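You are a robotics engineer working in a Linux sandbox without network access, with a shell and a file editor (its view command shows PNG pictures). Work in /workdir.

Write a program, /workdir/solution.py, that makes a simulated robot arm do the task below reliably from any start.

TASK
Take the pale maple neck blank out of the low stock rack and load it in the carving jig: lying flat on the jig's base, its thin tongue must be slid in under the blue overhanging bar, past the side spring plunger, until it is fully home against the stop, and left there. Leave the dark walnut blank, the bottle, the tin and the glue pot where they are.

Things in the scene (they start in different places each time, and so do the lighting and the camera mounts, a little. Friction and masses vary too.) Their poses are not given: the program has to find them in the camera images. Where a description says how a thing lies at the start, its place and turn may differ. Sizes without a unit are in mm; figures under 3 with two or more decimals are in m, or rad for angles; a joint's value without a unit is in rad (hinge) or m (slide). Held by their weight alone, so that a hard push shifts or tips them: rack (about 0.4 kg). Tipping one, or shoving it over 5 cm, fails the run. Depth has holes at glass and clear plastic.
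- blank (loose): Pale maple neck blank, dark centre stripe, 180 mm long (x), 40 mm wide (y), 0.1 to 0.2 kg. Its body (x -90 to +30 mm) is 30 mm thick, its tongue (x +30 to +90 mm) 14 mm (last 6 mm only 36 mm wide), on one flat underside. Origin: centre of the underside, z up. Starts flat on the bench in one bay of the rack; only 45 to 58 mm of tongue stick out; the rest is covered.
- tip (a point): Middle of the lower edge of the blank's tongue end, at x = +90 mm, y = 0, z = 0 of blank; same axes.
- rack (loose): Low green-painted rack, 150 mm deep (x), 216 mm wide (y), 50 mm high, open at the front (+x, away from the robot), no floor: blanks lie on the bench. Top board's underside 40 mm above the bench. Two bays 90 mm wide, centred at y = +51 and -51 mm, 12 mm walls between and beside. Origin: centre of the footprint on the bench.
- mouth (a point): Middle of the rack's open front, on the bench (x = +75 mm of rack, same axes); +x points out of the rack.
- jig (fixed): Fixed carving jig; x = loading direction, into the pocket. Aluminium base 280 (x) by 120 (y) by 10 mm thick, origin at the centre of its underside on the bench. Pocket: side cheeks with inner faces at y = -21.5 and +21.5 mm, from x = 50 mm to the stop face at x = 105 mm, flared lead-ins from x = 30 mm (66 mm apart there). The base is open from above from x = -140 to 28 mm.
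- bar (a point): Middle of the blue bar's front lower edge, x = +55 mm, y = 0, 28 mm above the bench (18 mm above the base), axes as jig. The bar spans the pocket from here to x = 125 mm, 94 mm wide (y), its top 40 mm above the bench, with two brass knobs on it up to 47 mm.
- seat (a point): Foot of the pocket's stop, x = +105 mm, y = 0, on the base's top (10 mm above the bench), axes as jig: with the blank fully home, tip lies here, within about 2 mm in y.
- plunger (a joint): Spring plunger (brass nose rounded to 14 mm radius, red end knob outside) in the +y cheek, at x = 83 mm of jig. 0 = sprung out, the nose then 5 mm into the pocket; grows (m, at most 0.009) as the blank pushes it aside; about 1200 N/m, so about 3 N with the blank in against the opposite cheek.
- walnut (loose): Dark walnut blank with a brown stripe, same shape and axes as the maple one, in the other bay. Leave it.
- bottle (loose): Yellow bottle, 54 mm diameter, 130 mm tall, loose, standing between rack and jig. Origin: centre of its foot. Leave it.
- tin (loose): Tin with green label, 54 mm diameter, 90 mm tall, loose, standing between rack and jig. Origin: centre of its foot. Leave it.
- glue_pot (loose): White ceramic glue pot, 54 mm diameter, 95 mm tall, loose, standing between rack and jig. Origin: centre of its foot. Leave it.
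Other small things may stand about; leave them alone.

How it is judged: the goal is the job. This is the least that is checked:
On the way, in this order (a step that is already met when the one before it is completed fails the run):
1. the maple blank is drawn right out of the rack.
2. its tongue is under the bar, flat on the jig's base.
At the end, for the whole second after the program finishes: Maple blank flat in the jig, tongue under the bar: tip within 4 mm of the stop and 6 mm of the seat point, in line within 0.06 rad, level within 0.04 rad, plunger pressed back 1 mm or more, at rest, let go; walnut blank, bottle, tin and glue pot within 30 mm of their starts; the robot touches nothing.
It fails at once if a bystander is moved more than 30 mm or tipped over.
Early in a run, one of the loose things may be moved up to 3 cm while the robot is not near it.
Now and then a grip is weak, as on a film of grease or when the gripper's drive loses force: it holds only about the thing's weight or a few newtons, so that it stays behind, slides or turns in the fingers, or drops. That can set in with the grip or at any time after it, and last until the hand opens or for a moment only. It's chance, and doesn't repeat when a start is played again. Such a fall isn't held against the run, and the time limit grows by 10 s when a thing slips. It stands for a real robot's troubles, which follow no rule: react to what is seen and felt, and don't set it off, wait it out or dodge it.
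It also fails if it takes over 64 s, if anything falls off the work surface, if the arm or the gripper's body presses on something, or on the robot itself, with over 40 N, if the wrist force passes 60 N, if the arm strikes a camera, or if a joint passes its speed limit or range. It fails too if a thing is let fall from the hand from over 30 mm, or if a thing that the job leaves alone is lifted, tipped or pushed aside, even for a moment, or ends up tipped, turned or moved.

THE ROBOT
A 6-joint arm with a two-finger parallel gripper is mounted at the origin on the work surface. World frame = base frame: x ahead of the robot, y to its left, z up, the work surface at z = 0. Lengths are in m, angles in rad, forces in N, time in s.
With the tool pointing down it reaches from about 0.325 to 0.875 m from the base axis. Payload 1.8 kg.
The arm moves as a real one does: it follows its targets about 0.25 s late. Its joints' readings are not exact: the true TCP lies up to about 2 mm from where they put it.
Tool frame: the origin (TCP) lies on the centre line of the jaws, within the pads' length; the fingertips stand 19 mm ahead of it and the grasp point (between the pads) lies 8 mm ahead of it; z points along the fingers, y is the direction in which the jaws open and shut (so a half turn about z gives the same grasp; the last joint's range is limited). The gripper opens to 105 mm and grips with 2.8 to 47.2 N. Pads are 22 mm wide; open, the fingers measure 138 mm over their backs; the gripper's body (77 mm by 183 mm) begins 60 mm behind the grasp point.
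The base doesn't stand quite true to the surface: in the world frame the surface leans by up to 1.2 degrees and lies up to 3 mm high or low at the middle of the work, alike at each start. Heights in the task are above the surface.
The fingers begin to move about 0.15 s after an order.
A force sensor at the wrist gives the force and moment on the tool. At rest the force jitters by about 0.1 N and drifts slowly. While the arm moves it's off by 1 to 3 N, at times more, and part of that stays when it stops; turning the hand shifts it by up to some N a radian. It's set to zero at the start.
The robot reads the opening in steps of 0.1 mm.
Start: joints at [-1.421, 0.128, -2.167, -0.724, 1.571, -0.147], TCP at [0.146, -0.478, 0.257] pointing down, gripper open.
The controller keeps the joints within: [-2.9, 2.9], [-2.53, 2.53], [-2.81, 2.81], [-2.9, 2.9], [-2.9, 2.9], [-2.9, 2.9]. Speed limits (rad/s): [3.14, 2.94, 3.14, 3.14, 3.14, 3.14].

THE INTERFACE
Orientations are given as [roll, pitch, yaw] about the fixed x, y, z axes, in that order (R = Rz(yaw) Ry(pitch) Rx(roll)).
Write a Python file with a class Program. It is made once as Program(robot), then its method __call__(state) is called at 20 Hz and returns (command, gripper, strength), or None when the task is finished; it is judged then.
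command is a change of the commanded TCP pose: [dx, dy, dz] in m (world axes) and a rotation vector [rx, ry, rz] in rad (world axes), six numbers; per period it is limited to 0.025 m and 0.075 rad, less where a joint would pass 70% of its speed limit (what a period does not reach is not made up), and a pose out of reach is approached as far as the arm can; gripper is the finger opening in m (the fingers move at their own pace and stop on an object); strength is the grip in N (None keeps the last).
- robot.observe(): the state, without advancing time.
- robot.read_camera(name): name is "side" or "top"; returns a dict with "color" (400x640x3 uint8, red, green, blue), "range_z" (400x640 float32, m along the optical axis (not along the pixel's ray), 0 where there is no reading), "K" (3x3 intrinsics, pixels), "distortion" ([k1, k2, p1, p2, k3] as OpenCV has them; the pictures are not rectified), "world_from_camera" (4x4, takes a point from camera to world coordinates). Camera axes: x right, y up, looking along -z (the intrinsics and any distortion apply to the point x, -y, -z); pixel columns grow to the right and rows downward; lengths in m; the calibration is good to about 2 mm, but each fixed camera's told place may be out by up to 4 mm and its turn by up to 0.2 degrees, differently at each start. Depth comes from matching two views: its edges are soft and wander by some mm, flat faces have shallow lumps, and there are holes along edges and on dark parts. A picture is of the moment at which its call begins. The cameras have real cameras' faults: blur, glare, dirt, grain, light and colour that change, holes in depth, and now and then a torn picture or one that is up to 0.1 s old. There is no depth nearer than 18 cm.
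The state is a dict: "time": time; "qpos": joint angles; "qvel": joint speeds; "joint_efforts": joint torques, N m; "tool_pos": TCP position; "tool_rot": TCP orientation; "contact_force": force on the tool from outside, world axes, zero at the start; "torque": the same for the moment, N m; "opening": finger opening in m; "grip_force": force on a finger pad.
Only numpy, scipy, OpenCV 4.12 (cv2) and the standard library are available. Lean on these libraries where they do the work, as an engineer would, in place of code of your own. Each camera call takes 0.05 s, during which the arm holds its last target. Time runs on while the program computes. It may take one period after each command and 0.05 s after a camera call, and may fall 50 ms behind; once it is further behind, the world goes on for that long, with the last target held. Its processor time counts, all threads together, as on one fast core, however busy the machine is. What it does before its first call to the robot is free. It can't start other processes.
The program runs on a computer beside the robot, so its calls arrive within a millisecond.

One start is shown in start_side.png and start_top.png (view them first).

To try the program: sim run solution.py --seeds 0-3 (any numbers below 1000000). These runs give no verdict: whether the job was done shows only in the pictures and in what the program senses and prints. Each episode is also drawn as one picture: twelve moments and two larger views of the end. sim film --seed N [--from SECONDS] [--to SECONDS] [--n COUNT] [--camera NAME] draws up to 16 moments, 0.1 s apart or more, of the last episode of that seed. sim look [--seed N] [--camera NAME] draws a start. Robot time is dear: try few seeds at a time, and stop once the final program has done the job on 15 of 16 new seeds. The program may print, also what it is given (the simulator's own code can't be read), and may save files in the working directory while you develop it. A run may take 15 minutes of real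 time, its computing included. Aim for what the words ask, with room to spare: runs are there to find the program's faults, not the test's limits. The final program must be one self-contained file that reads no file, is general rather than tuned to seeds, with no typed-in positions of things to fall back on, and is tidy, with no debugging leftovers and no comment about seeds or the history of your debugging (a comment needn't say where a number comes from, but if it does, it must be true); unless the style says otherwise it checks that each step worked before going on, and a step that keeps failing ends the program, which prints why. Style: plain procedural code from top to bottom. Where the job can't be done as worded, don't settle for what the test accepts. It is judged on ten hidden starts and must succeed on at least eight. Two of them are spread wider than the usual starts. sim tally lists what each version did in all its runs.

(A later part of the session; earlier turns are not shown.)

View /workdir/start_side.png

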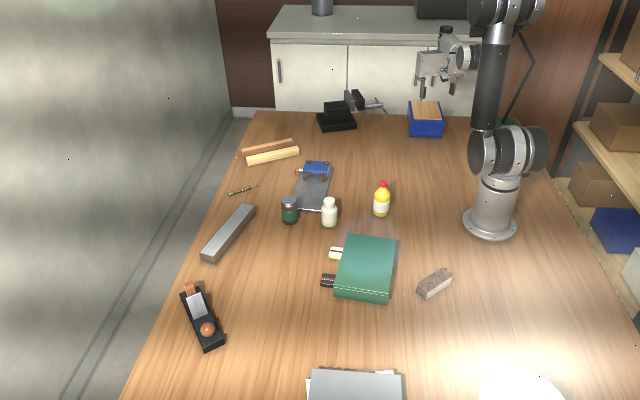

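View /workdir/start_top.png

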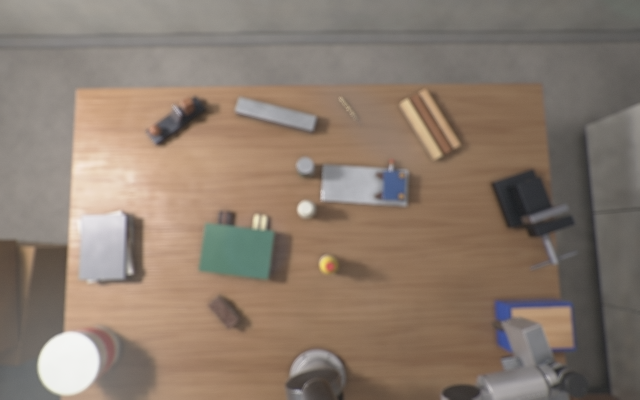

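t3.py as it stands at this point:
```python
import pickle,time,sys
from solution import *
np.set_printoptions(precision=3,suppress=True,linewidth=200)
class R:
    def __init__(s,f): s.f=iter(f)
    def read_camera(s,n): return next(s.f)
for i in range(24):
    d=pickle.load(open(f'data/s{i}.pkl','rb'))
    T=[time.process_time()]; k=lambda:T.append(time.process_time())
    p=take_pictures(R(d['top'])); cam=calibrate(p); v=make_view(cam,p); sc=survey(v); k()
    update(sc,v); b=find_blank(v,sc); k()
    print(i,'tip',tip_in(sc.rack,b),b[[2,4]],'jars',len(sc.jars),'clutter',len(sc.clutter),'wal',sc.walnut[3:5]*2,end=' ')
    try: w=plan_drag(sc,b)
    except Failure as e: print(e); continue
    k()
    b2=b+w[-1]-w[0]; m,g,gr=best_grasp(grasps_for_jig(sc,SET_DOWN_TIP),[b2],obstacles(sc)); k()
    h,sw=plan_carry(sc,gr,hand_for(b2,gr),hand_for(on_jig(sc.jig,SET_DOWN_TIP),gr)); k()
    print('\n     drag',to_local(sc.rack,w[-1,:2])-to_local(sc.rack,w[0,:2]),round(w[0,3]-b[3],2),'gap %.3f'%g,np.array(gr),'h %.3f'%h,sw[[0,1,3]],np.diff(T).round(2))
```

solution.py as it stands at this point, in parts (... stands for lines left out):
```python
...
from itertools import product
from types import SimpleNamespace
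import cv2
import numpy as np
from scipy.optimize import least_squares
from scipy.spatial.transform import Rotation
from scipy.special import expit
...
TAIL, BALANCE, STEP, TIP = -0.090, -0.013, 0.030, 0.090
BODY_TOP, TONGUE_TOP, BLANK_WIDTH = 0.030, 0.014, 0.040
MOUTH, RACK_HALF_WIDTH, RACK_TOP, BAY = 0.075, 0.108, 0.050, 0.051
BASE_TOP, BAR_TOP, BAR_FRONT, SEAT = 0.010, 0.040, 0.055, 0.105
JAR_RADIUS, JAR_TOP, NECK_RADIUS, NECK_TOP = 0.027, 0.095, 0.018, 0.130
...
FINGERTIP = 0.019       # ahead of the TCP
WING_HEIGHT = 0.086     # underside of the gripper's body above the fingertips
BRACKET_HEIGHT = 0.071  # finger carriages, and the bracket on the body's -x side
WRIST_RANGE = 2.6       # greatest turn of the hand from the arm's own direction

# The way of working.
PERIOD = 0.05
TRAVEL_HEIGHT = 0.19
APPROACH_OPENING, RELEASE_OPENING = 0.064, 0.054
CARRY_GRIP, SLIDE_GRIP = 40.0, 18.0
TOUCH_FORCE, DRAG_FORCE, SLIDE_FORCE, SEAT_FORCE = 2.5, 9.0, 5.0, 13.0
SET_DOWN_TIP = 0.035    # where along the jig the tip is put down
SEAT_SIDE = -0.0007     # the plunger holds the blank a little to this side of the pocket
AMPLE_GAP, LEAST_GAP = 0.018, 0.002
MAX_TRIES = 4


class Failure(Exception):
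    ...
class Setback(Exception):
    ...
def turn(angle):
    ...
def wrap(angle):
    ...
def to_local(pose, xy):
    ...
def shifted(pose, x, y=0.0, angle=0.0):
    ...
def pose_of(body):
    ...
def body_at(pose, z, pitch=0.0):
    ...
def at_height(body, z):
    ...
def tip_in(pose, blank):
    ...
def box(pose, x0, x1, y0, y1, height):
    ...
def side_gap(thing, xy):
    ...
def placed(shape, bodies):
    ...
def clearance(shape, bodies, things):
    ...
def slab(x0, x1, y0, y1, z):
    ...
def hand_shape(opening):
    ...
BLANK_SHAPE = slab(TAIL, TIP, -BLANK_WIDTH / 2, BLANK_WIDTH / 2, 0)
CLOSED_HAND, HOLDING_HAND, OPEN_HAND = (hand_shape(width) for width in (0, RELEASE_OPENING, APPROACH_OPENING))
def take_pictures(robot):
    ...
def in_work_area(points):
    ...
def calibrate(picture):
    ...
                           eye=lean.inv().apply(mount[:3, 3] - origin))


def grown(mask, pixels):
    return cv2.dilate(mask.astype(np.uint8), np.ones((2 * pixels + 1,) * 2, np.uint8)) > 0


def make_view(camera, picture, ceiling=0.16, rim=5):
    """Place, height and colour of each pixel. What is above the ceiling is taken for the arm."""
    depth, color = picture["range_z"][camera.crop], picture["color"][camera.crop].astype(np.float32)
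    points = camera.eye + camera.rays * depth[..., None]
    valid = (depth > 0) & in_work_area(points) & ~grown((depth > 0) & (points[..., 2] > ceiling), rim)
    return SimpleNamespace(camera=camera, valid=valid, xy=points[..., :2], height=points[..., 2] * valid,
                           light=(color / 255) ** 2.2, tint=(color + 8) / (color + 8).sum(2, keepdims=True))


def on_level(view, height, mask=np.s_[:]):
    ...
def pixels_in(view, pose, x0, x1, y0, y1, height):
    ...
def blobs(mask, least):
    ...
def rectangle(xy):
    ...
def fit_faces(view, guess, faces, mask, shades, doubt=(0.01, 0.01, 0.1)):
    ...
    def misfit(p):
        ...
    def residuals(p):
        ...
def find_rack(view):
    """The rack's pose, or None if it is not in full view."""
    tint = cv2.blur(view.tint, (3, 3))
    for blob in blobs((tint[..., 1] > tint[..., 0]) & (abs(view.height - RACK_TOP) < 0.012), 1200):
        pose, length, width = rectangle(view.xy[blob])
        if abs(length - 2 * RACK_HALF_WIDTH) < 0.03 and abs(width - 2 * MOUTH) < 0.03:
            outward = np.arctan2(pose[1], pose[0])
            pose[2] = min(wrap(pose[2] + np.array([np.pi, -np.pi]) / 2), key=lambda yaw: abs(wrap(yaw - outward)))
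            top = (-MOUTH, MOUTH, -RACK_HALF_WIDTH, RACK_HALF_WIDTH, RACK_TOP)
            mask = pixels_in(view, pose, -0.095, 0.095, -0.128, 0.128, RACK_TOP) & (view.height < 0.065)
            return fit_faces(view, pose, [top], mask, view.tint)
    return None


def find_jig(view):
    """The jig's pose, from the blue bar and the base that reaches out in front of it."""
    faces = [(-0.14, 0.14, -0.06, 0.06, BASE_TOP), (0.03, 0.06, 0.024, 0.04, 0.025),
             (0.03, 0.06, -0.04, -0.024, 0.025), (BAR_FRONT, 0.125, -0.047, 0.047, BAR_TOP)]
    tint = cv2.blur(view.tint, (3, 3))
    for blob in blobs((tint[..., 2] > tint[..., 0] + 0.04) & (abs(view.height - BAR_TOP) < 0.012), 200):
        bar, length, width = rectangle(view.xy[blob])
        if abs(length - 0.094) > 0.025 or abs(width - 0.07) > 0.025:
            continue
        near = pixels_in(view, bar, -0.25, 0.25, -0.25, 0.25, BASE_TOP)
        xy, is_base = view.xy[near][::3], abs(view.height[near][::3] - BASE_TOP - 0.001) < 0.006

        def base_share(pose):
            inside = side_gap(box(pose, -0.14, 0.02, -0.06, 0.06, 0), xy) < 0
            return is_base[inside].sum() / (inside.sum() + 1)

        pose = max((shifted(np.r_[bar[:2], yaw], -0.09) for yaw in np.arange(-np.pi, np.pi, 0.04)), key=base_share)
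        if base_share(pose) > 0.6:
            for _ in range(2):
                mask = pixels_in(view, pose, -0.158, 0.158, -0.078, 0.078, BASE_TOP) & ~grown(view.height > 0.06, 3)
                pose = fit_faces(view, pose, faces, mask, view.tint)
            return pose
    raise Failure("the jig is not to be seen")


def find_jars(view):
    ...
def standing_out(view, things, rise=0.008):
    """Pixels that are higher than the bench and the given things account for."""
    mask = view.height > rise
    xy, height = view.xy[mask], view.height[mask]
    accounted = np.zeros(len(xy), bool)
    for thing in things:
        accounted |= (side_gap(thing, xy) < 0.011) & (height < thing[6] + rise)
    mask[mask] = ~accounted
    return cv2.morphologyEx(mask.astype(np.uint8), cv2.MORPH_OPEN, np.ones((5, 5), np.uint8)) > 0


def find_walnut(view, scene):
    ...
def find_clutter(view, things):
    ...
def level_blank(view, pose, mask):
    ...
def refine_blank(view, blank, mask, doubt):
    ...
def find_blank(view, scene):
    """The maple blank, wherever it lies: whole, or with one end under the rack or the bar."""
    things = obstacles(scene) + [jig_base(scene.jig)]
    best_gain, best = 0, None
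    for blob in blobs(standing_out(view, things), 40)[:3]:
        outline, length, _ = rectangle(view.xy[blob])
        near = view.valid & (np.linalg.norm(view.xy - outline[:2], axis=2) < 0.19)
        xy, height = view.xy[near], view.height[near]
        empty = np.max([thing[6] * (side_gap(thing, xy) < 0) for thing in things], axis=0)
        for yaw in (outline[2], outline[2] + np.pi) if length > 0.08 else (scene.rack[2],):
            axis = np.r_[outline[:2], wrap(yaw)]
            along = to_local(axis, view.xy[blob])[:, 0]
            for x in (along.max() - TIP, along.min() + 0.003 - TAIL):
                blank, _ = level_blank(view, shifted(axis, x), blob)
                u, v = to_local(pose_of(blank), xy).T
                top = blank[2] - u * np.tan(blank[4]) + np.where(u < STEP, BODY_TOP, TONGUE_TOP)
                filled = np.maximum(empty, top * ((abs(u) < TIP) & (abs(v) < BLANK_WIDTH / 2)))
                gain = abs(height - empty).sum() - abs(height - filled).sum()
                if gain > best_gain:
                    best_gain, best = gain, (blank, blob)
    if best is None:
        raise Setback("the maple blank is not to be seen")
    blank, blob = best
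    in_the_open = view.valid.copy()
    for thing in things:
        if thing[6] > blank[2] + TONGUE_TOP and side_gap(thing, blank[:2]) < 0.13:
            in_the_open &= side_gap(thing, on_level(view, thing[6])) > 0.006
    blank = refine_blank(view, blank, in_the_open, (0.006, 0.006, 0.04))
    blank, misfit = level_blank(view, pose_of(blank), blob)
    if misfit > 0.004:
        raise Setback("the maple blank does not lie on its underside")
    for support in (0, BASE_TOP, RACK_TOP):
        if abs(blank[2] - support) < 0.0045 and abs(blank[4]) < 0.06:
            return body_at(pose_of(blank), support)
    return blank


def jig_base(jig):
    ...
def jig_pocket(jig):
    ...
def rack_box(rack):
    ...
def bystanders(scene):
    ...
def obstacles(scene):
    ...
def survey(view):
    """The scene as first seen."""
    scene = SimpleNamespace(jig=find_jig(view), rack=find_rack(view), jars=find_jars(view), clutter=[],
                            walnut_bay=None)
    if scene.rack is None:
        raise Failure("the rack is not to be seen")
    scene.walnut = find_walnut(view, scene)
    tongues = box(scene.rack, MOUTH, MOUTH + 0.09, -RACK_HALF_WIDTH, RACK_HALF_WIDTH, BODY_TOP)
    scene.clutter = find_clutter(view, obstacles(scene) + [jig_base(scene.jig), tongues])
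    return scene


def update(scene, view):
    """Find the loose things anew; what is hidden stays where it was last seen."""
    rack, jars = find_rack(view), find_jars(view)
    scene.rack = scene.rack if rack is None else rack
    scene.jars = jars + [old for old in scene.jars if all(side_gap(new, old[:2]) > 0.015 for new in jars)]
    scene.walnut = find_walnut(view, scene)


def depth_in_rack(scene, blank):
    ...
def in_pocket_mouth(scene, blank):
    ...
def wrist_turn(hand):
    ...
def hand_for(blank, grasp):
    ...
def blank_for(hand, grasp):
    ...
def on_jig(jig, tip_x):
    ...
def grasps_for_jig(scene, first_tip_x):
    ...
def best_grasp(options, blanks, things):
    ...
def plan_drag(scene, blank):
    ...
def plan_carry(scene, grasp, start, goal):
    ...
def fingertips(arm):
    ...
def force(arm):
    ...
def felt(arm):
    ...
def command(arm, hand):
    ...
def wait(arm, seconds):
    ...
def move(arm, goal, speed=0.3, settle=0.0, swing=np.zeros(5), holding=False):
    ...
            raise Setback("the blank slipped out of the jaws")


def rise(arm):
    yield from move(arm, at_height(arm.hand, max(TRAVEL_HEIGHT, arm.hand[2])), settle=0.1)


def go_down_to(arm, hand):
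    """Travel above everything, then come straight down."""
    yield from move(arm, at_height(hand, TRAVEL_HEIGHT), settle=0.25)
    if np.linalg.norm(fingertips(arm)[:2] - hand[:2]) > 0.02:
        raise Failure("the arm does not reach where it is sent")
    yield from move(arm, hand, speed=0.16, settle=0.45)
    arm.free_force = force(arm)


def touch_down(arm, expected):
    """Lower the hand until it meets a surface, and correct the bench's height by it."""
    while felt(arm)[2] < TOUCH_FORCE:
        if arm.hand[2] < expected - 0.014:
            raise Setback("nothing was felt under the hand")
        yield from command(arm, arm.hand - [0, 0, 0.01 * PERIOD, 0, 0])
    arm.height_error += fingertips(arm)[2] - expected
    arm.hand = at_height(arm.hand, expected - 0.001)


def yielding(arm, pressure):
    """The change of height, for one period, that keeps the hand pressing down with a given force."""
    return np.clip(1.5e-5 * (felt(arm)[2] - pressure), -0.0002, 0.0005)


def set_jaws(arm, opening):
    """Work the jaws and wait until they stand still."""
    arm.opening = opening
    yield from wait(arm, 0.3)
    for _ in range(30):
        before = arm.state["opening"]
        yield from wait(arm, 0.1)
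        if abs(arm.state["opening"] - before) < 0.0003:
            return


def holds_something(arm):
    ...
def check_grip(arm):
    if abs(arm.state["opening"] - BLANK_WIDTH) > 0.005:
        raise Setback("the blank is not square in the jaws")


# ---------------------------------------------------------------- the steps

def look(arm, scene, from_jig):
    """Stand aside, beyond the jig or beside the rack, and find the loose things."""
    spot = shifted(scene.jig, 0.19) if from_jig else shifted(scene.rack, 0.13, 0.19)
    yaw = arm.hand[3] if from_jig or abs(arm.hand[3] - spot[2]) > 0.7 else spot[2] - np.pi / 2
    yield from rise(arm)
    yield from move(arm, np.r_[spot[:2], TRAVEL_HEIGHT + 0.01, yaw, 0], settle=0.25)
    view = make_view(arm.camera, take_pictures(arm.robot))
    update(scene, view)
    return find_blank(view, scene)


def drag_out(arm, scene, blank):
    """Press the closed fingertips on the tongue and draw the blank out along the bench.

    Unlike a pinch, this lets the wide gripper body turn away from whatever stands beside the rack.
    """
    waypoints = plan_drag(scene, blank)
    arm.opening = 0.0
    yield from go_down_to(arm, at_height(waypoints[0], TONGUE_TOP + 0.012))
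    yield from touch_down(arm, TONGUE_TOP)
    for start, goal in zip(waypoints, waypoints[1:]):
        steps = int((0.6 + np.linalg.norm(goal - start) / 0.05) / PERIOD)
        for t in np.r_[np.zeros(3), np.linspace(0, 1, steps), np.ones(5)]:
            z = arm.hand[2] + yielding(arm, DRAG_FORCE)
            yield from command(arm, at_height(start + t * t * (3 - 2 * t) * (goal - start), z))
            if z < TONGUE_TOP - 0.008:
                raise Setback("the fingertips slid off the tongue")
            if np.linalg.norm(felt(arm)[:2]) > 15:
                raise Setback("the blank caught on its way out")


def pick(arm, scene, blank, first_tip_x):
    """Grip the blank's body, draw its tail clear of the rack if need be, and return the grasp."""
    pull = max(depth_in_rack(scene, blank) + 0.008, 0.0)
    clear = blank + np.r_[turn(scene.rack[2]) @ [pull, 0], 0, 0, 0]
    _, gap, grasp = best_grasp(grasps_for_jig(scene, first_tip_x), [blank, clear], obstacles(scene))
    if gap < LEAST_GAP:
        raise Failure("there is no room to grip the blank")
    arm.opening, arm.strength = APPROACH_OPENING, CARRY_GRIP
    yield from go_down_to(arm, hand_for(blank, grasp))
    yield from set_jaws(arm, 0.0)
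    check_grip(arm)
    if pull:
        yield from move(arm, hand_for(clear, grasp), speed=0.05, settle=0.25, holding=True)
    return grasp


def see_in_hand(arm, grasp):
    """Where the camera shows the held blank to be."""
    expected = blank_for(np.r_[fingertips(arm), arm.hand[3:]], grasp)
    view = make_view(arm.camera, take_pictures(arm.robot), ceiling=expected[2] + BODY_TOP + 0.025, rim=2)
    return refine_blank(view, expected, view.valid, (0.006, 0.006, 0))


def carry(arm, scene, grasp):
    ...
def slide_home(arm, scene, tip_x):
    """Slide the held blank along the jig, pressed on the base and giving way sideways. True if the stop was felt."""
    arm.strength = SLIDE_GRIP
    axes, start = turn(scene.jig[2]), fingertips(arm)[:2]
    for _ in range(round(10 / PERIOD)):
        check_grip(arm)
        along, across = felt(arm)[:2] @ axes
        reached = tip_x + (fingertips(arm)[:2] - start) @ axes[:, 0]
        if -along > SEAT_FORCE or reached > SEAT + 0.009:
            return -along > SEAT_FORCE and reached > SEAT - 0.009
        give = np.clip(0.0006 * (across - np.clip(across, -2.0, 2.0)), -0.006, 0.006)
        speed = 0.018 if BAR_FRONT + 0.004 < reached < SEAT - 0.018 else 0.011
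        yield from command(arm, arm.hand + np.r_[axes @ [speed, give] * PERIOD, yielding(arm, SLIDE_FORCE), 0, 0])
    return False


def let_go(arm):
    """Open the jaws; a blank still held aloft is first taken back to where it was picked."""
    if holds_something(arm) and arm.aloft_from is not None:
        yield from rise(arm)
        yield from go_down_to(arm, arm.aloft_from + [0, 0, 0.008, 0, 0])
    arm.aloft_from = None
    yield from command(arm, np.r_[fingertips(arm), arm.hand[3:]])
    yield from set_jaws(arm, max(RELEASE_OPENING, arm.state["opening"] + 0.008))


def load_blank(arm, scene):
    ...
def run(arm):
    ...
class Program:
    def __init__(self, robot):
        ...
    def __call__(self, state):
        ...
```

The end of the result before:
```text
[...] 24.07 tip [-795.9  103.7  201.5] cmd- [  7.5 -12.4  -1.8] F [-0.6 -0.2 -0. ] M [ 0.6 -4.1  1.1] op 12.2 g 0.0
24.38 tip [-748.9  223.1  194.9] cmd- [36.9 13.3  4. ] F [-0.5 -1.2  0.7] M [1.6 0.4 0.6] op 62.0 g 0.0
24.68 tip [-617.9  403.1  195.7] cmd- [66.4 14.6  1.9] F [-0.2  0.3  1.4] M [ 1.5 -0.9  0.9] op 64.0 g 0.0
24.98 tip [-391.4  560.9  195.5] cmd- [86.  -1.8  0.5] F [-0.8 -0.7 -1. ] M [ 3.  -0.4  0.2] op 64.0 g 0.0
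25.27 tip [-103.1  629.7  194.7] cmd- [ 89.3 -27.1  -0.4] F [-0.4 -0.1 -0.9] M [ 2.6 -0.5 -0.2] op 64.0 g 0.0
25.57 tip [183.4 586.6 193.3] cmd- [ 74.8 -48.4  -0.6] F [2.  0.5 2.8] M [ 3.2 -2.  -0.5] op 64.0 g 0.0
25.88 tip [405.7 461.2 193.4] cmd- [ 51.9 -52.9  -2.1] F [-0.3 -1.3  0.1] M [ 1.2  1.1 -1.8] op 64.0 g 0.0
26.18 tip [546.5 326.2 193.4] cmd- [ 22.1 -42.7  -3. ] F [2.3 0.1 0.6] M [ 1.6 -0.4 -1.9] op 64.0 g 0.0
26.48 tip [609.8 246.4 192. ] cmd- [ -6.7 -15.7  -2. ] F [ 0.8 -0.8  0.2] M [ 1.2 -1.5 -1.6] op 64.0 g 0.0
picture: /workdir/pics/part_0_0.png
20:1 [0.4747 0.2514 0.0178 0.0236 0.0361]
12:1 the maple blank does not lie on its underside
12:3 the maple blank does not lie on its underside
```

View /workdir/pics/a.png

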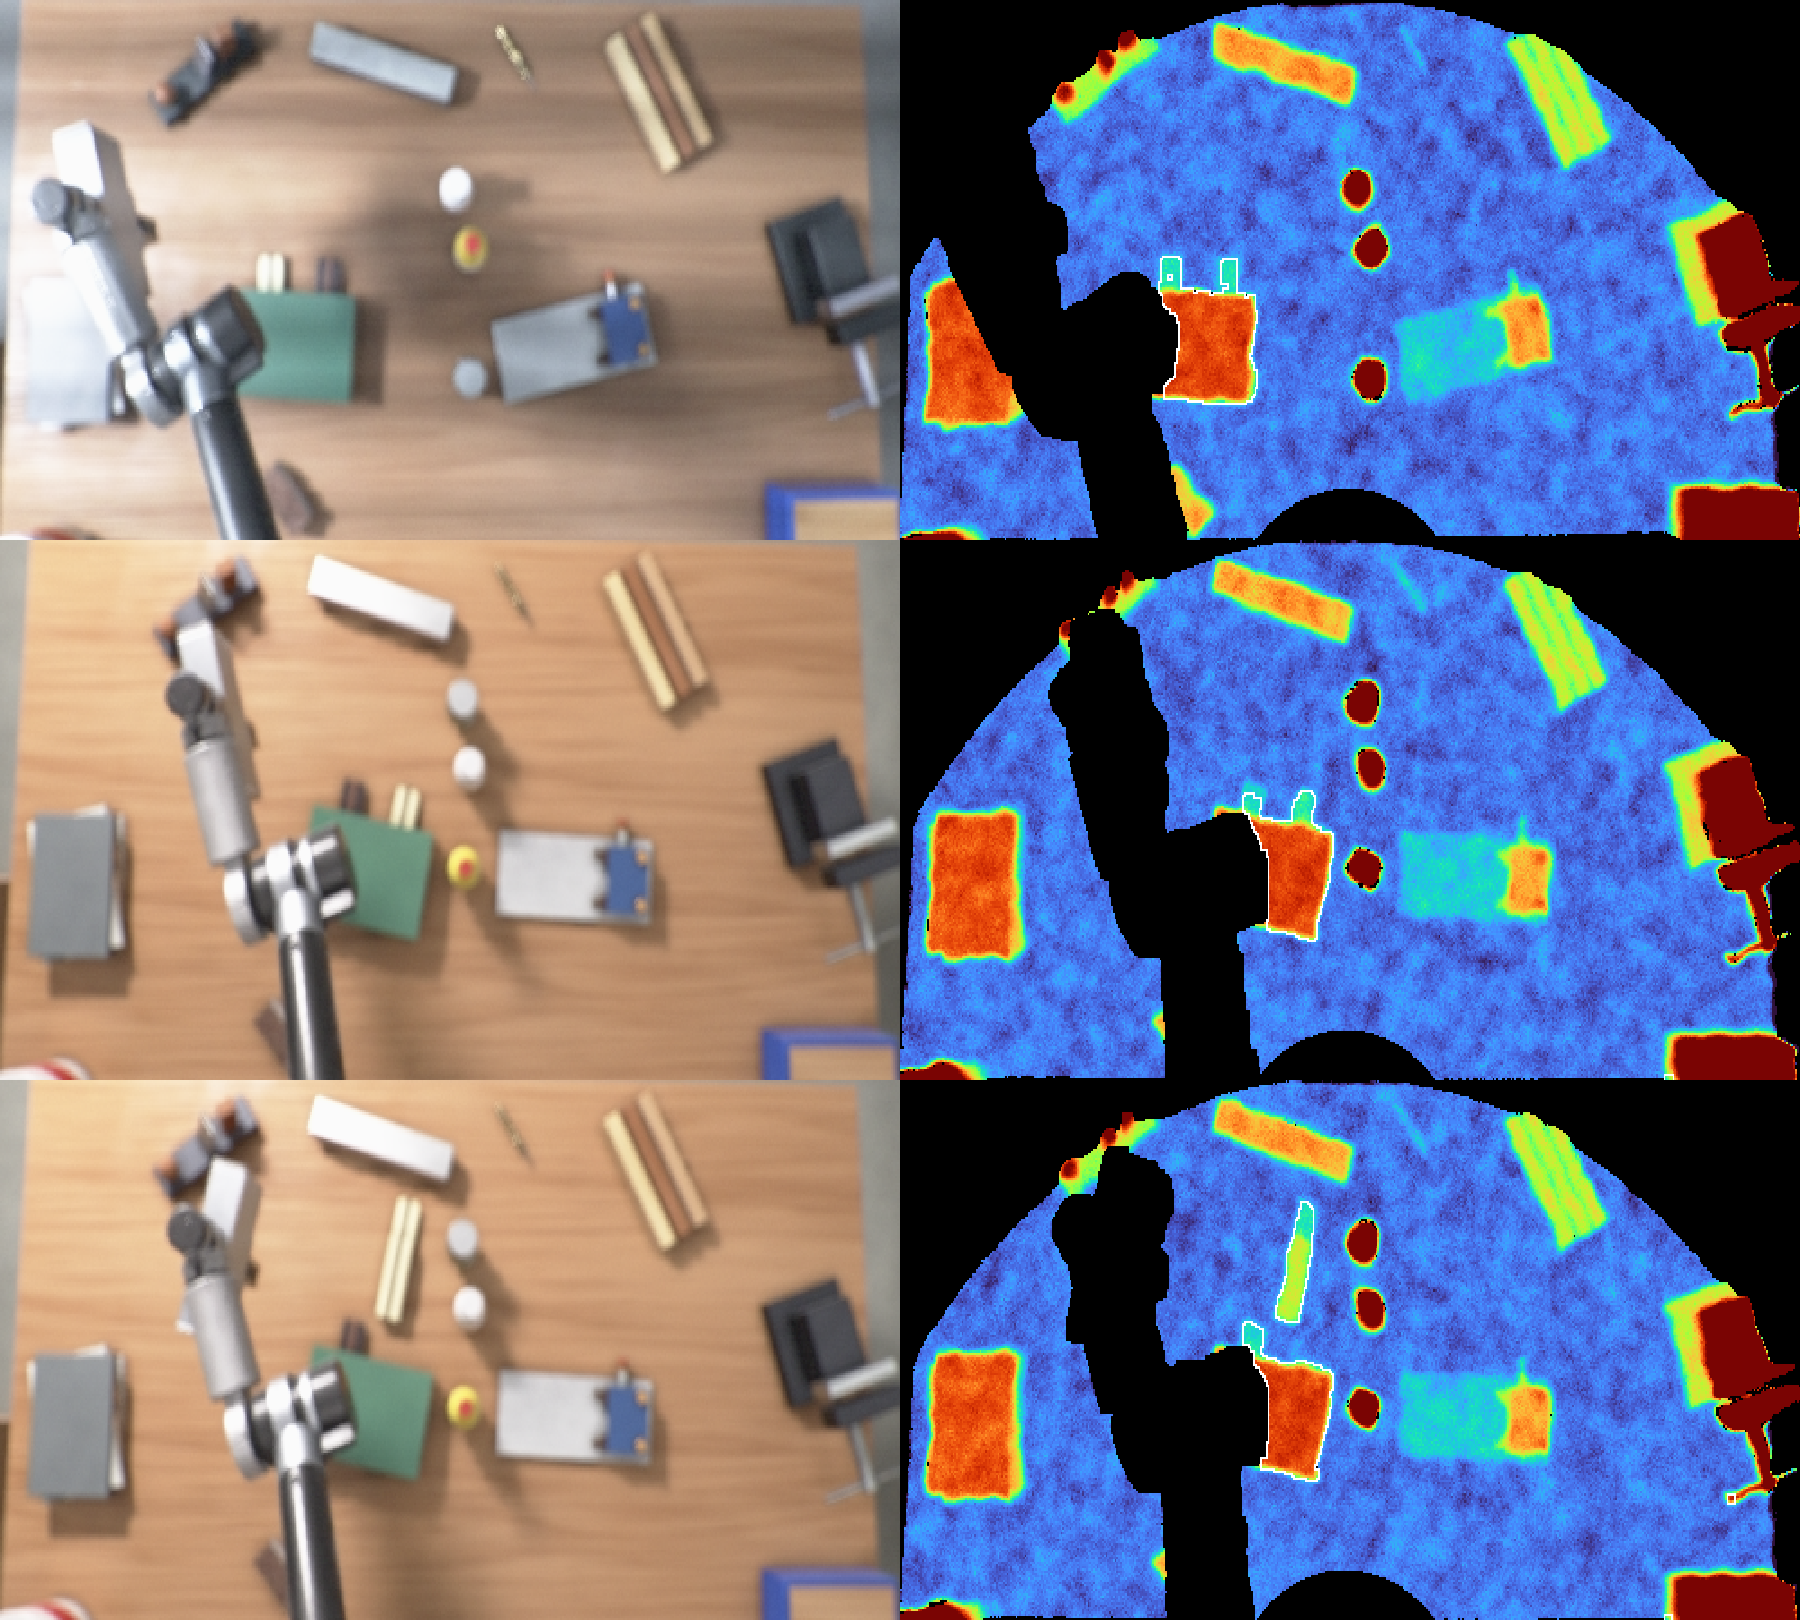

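```bash
cd /workdir; cat > t5.py <<'E'
import pickle,glob
from solution import *
np.set_printoptions(precision=0,suppress=True,linewidth=200)
class R:
    def __init__(s,f): s.f=iter(f)
    def read_camera(s,n): return next(s.f)
ims=[]
for i in range(8,24):
    d=pickle.load(open(f'data/s{i}.pkl','rb'))
    seq=[d['t0']['color'],d['top'][0]['color']]+[c for t,c in d['later']]
    g=[cv2.GaussianBlur(c[90:330,150:490].astype(np.float32),(0,0),1.5)+5 for c in seq]
    g=[np.log(x) for x in g]; g=[x-cv2.GaussianBlur(x,(0,0),6) for x in g]
    a=abs(g[0]-g[1]).max(2); b=abs(g[1]-g[-1]).max(2)
    ims.append(np.clip(np.dstack([b,b,a])*900,0,255).astype(np.uint8))
cv2.imwrite('pics/top.png',np.vstack([np.hstack(ims[k:k+4]) for k in (0,4,8,12)]))
E
python3 t5.py
```

View /workdir/pics/top.png

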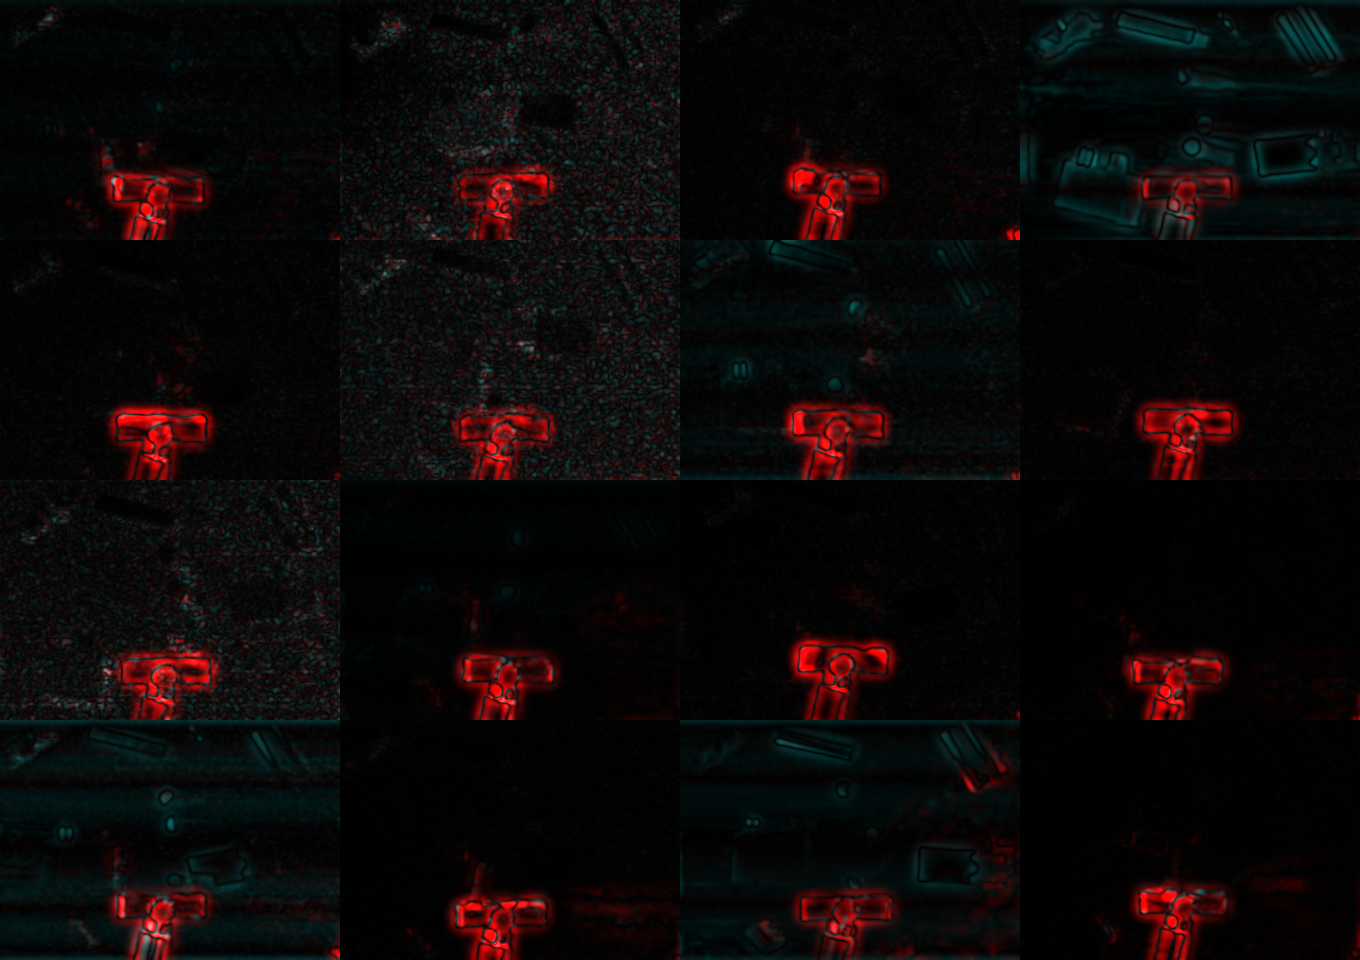

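```bash
cd /workdir; python3 - <<'E'
s=open('solution.py').read()
def rep(a,b):
    global s
    assert s.count(a)==1,(s.count(a),a)
    s=s.replace(a,b)
def between(a,b,new):
    global s
    i=s.index(a); j=s.index(b,i); s=s[:i]+new+s[j:]
rep("CARRY_GRIP, SLIDE_GRIP = 40.0, 18.0","CARRY_GRIP, SLIDE_GRIP = 40.0, 16.0")
rep("= 2.5, 9.0, 5.0, 13.0","= 2.5, 10.0, 4.0, 12.0")
rep("SET_DOWN_TIP = 0.035 ","SET_DOWN_TIP = 0.037 ")
rep('''    tint = cv2.blur(view.tint, (3, 3))
    for blob in blobs((tint[..., 1] > tint[..., 0]) & (abs(view.height - RACK_TOP) < 0.012), 1200):
''','''    green = cv2.blur(view.tint[..., 1], (3, 3)) - 1 / 3
    tops = blobs((green > 0.004) & (abs(view.height - RACK_TOP) < 0.012), 600)
    for blob in sorted(tops, key=lambda top: -green[top].sum())[:1]:
''')
rep("    scene.rack = scene.rack if rack is None else rack\n","""    if rack is not None and np.linalg.norm(rack[:2] - scene.rack[:2]) < 0.06:
        scene.rack = rack
""")
rep("    scene.walnut = find_walnut(view, scene)\n\n\ndef depth_in_rack","""    scene.walnut, scene.view = find_walnut(view, scene), view


def has_changed(scene, view, xy):
    \"\"\"Whether something near a point has moved since the scene was last updated.\"\"\"
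    near = view.valid & scene.view.valid & (np.linalg.norm(view.xy - xy, axis=2) < 0.18)
    now, before = view.height, scene.view.height
    differs = near & (abs(now - before) > 0.008 + 0.35 * np.maximum(now, before))
    return bool(blobs(opened(differs, 3), 25))


def depth_in_rack""")
rep("cv2.morphologyEx(mask.astype(np.uint8), cv2.MORPH_OPEN, np.ones((5, 5), np.uint8)) > 0","opened(mask, 5)")
rep("def make_view(",'''def opened(mask, pixels):
    return cv2.morphologyEx(mask.astype(np.uint8), cv2.MORPH_OPEN, np.ones((pixels, pixels), np.uint8)) > 0


def make_view(''')
rep("                if gain > best_gain:\n","                if gain > max(best_gain, 0.35 * (height - empty)[blob[near]].sum()):\n")
between("def go_down_to","def touch_down",'''def go_above(arm, hand):
    """Travel, higher than everything on the bench, to the point above a pose."""
    yield from move(arm, at_height(hand, TRAVEL_HEIGHT))
    for _ in range(round(1.5 / PERIOD)):
        if np.linalg.norm(fingertips(arm) - arm.hand[:3]) < 0.006:
            return
        yield from command(arm, arm.hand)
    raise Failure("the arm does not reach where it is sent")


def approach(arm, scene, hand):
    """Come straight down to a pose, once the camera shows that nothing around it has moved."""
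    yield from go_above(arm, hand)
    if has_changed(scene, make_view(arm.camera, take_pictures(arm.robot)), hand[:2]):
        raise Setback("something has moved")
    yield from move(arm, hand, speed=0.16, settle=0.45)
    arm.free_force = force(arm)


''')
rep("def set_jaws(",'''def glide(arm, goal, pressure):
    """Move along the bench to a pose, pressing down with a given force."""
    start = arm.hand
    steps = int((1.0 + np.linalg.norm(goal[:2] - start[:2]) / 0.055) / PERIOD)
    for t in np.r_[np.linspace(0, 1, steps), np.ones(4)]:
        z = arm.hand[2] + yielding(arm, pressure)
        yield from command(arm, at_height(start + t * t * (3 - 2 * t) * (goal - start), z))
        if z < goal[2] - 0.009:
            raise Setback("the hand lost its footing on the blank")
        if np.linalg.norm(felt(arm)[:2]) > 15:
            raise Setback("the blank caught on its way out")


def set_jaws(''')
between("def look(","    view = make_view",'''def look(arm, scene, from_jig):
    """Stand aside, beyond the jig or beside the rack, and find the loose things."""
    if from_jig:
        spot = shifted(scene.jig, 0.19)[:2]
        spot *= min(1, 0.74 / np.linalg.norm(spot))
    else:
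        spot = turn(min(np.arctan2(scene.rack[1], scene.rack[0]) + 0.45, 0.85)) @ [0.47, 0]
    outward = np.arctan2(spot[1], spot[0])
    yaw = np.clip(arm.hand[3], outward - WRIST_RANGE, outward + WRIST_RANGE)
    yield from rise(arm)
    yield from move(arm, np.r_[spot, TRAVEL_HEIGHT + 0.01, yaw, 0], settle=0.25)
''')
between("    yield from go_down_to(arm, at_height(waypoints[0]","def pick(",'''    yield from approach(arm, scene, at_height(waypoints[0], TONGUE_TOP + 0.012))
    yield from touch_down(arm, TONGUE_TOP)
    arm.hand = at_height(arm.hand, TONGUE_TOP - 0.002)
    for waypoint in waypoints[1:]:
        yield from glide(arm, waypoint, DRAG_FORCE)


''')
rep("yield from go_down_to(arm, hand_for(blank, grasp))","yield from approach(arm, scene, hand_for(blank, grasp))")
rep("yield from move(arm, hand_for(clear, grasp), speed=0.05, settle=0.25, holding=True)","yield from glide(arm, hand_for(clear, grasp), SLIDE_FORCE)")
rep("depth_in_rack(scene, blank) + 0.008, 0.0)","depth_in_rack(scene, blank) + 0.007, 0.0)")
rep("        yield from go_down_to(arm, arm.aloft_from + [0, 0, 0.008, 0, 0])\n","""        yield from go_above(arm, arm.aloft_from)
        yield from move(arm, arm.aloft_from + [0, 0, 0.008, 0, 0], speed=0.12, settle=0.4)
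""")
between("    for _ in range(round(10 / PERIOD)):","def let_go",'''    reached, stalled = tip_x, 0.0
    for _ in range(round(12 / PERIOD)):
        check_grip(arm)
        along, across = felt(arm)[:2] @ axes
        reached = tip_x + (fingertips(arm)[:2] - start) @ axes[:, 0]
        if reached > SEAT - 0.010:
            if -along > SEAT_FORCE or reached > SEAT + 0.013:
                return -along > SEAT_FORCE
            speed = 0.011
        else:
            # Short of the stop, resistance comes from a lead-in or the plunger: ease off while giving way.
            ease = np.clip((SEAT_FORCE - 2 + along) / 5, -0.5, 1)
            speed = ease * (0.018 if BAR_FRONT + 0.004 < reached < SEAT - 0.018 else 0.011)
            stalled = stalled + PERIOD if ease < 0.4 else 0.0
            if stalled > 2.0:
                break
        give = np.clip(0.001 * (across - np.clip(across, -1.5, 1.5)), -0.006, 0.006)
        yield from command(arm, arm.hand + np.r_[axes @ [speed, give] * PERIOD, yielding(arm, SLIDE_FORCE), 0, 0])
    raise Setback(f"the blank stuck {1000 * (SEAT - reached):.0f} mm short of the stop")


''')
open('solution.py','w').write(s)
E
cat > t6.py <<'E'
import pickle,glob,re
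from solution import *
np.set_printoptions(precision=4,suppress=True,linewidth=200)
for f in sorted(glob.glob('data/r[0-9]*.pkl')):
    D=pickle.load(open(f,'rb')); cam=calibrate(D['pics'][0][1]); v0=make_view(cam,D['pics'][0][1]); sc=survey(v0); update(sc,v0)
    g=v0.tint[...,1]-1/3; print(f,'green',np.percentile(g[pixels_in(v0,sc.rack,-.06,.06,-.09,.09,.05)],[5,50]),end=' ')
    v=make_view(cam,D['pics'][1][1]); print('changed',has_changed(sc,v,shifted(sc.rack,.1)[:2]),end=' ')
    for px in (2,3,4,6):
        p=dict(D['pics'][1][1]); p['range_z']=np.roll(p['range_z'],px,0); print(int(has_changed(sc,make_view(cam,p),shifted(sc.rack,.1)[:2])),end='')
    update(sc,v)
    try: print(tip_in(sc.rack,find_blank(v,sc)))
    except Setback as e: print(e)
E
python3 t6.py; python3 t3.py | grep -c drag
```

```text
data/r0.pkl green [0.035  0.0456] changed False 0111[ 0.1255 -0.0393  0.0405]
data/r1.pkl green [0.0469 0.0495] changed False 1111[ 0.1296 -0.0531 -0.01  ]
data/r11.pkl green [0.0118 0.0213] changed False 0111[0.1214 0.056  0.0044]
data/r12.pkl green [0.0474 0.049 ] changed False 0111[ 0.1324 -0.0482 -0.0421]
data/r19.pkl green [0.0286 0.0348] changed False 0111[ 0.1216  0.0568 -0.0092]
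data/r2.pkl green [0.0489 0.0556] changed False 1111[ 0.1225 -0.0513 -0.0512]
data/r20.pkl green [0.0329 0.0384] changed False 0111[0.1258 0.0539 0.0417]
data/r23.pkl green [0.0442 0.049 ] changed False 1111[ 0.1264 -0.0512 -0.0243]
data/r3.pkl green [0.0447 0.0467] changed False 1111[ 0.1255 -0.0562 -0.0577]
data/r9.pkl green [0.0415 0.0488] changed False 0111[0.1323 0.0643 0.0206]
24
```

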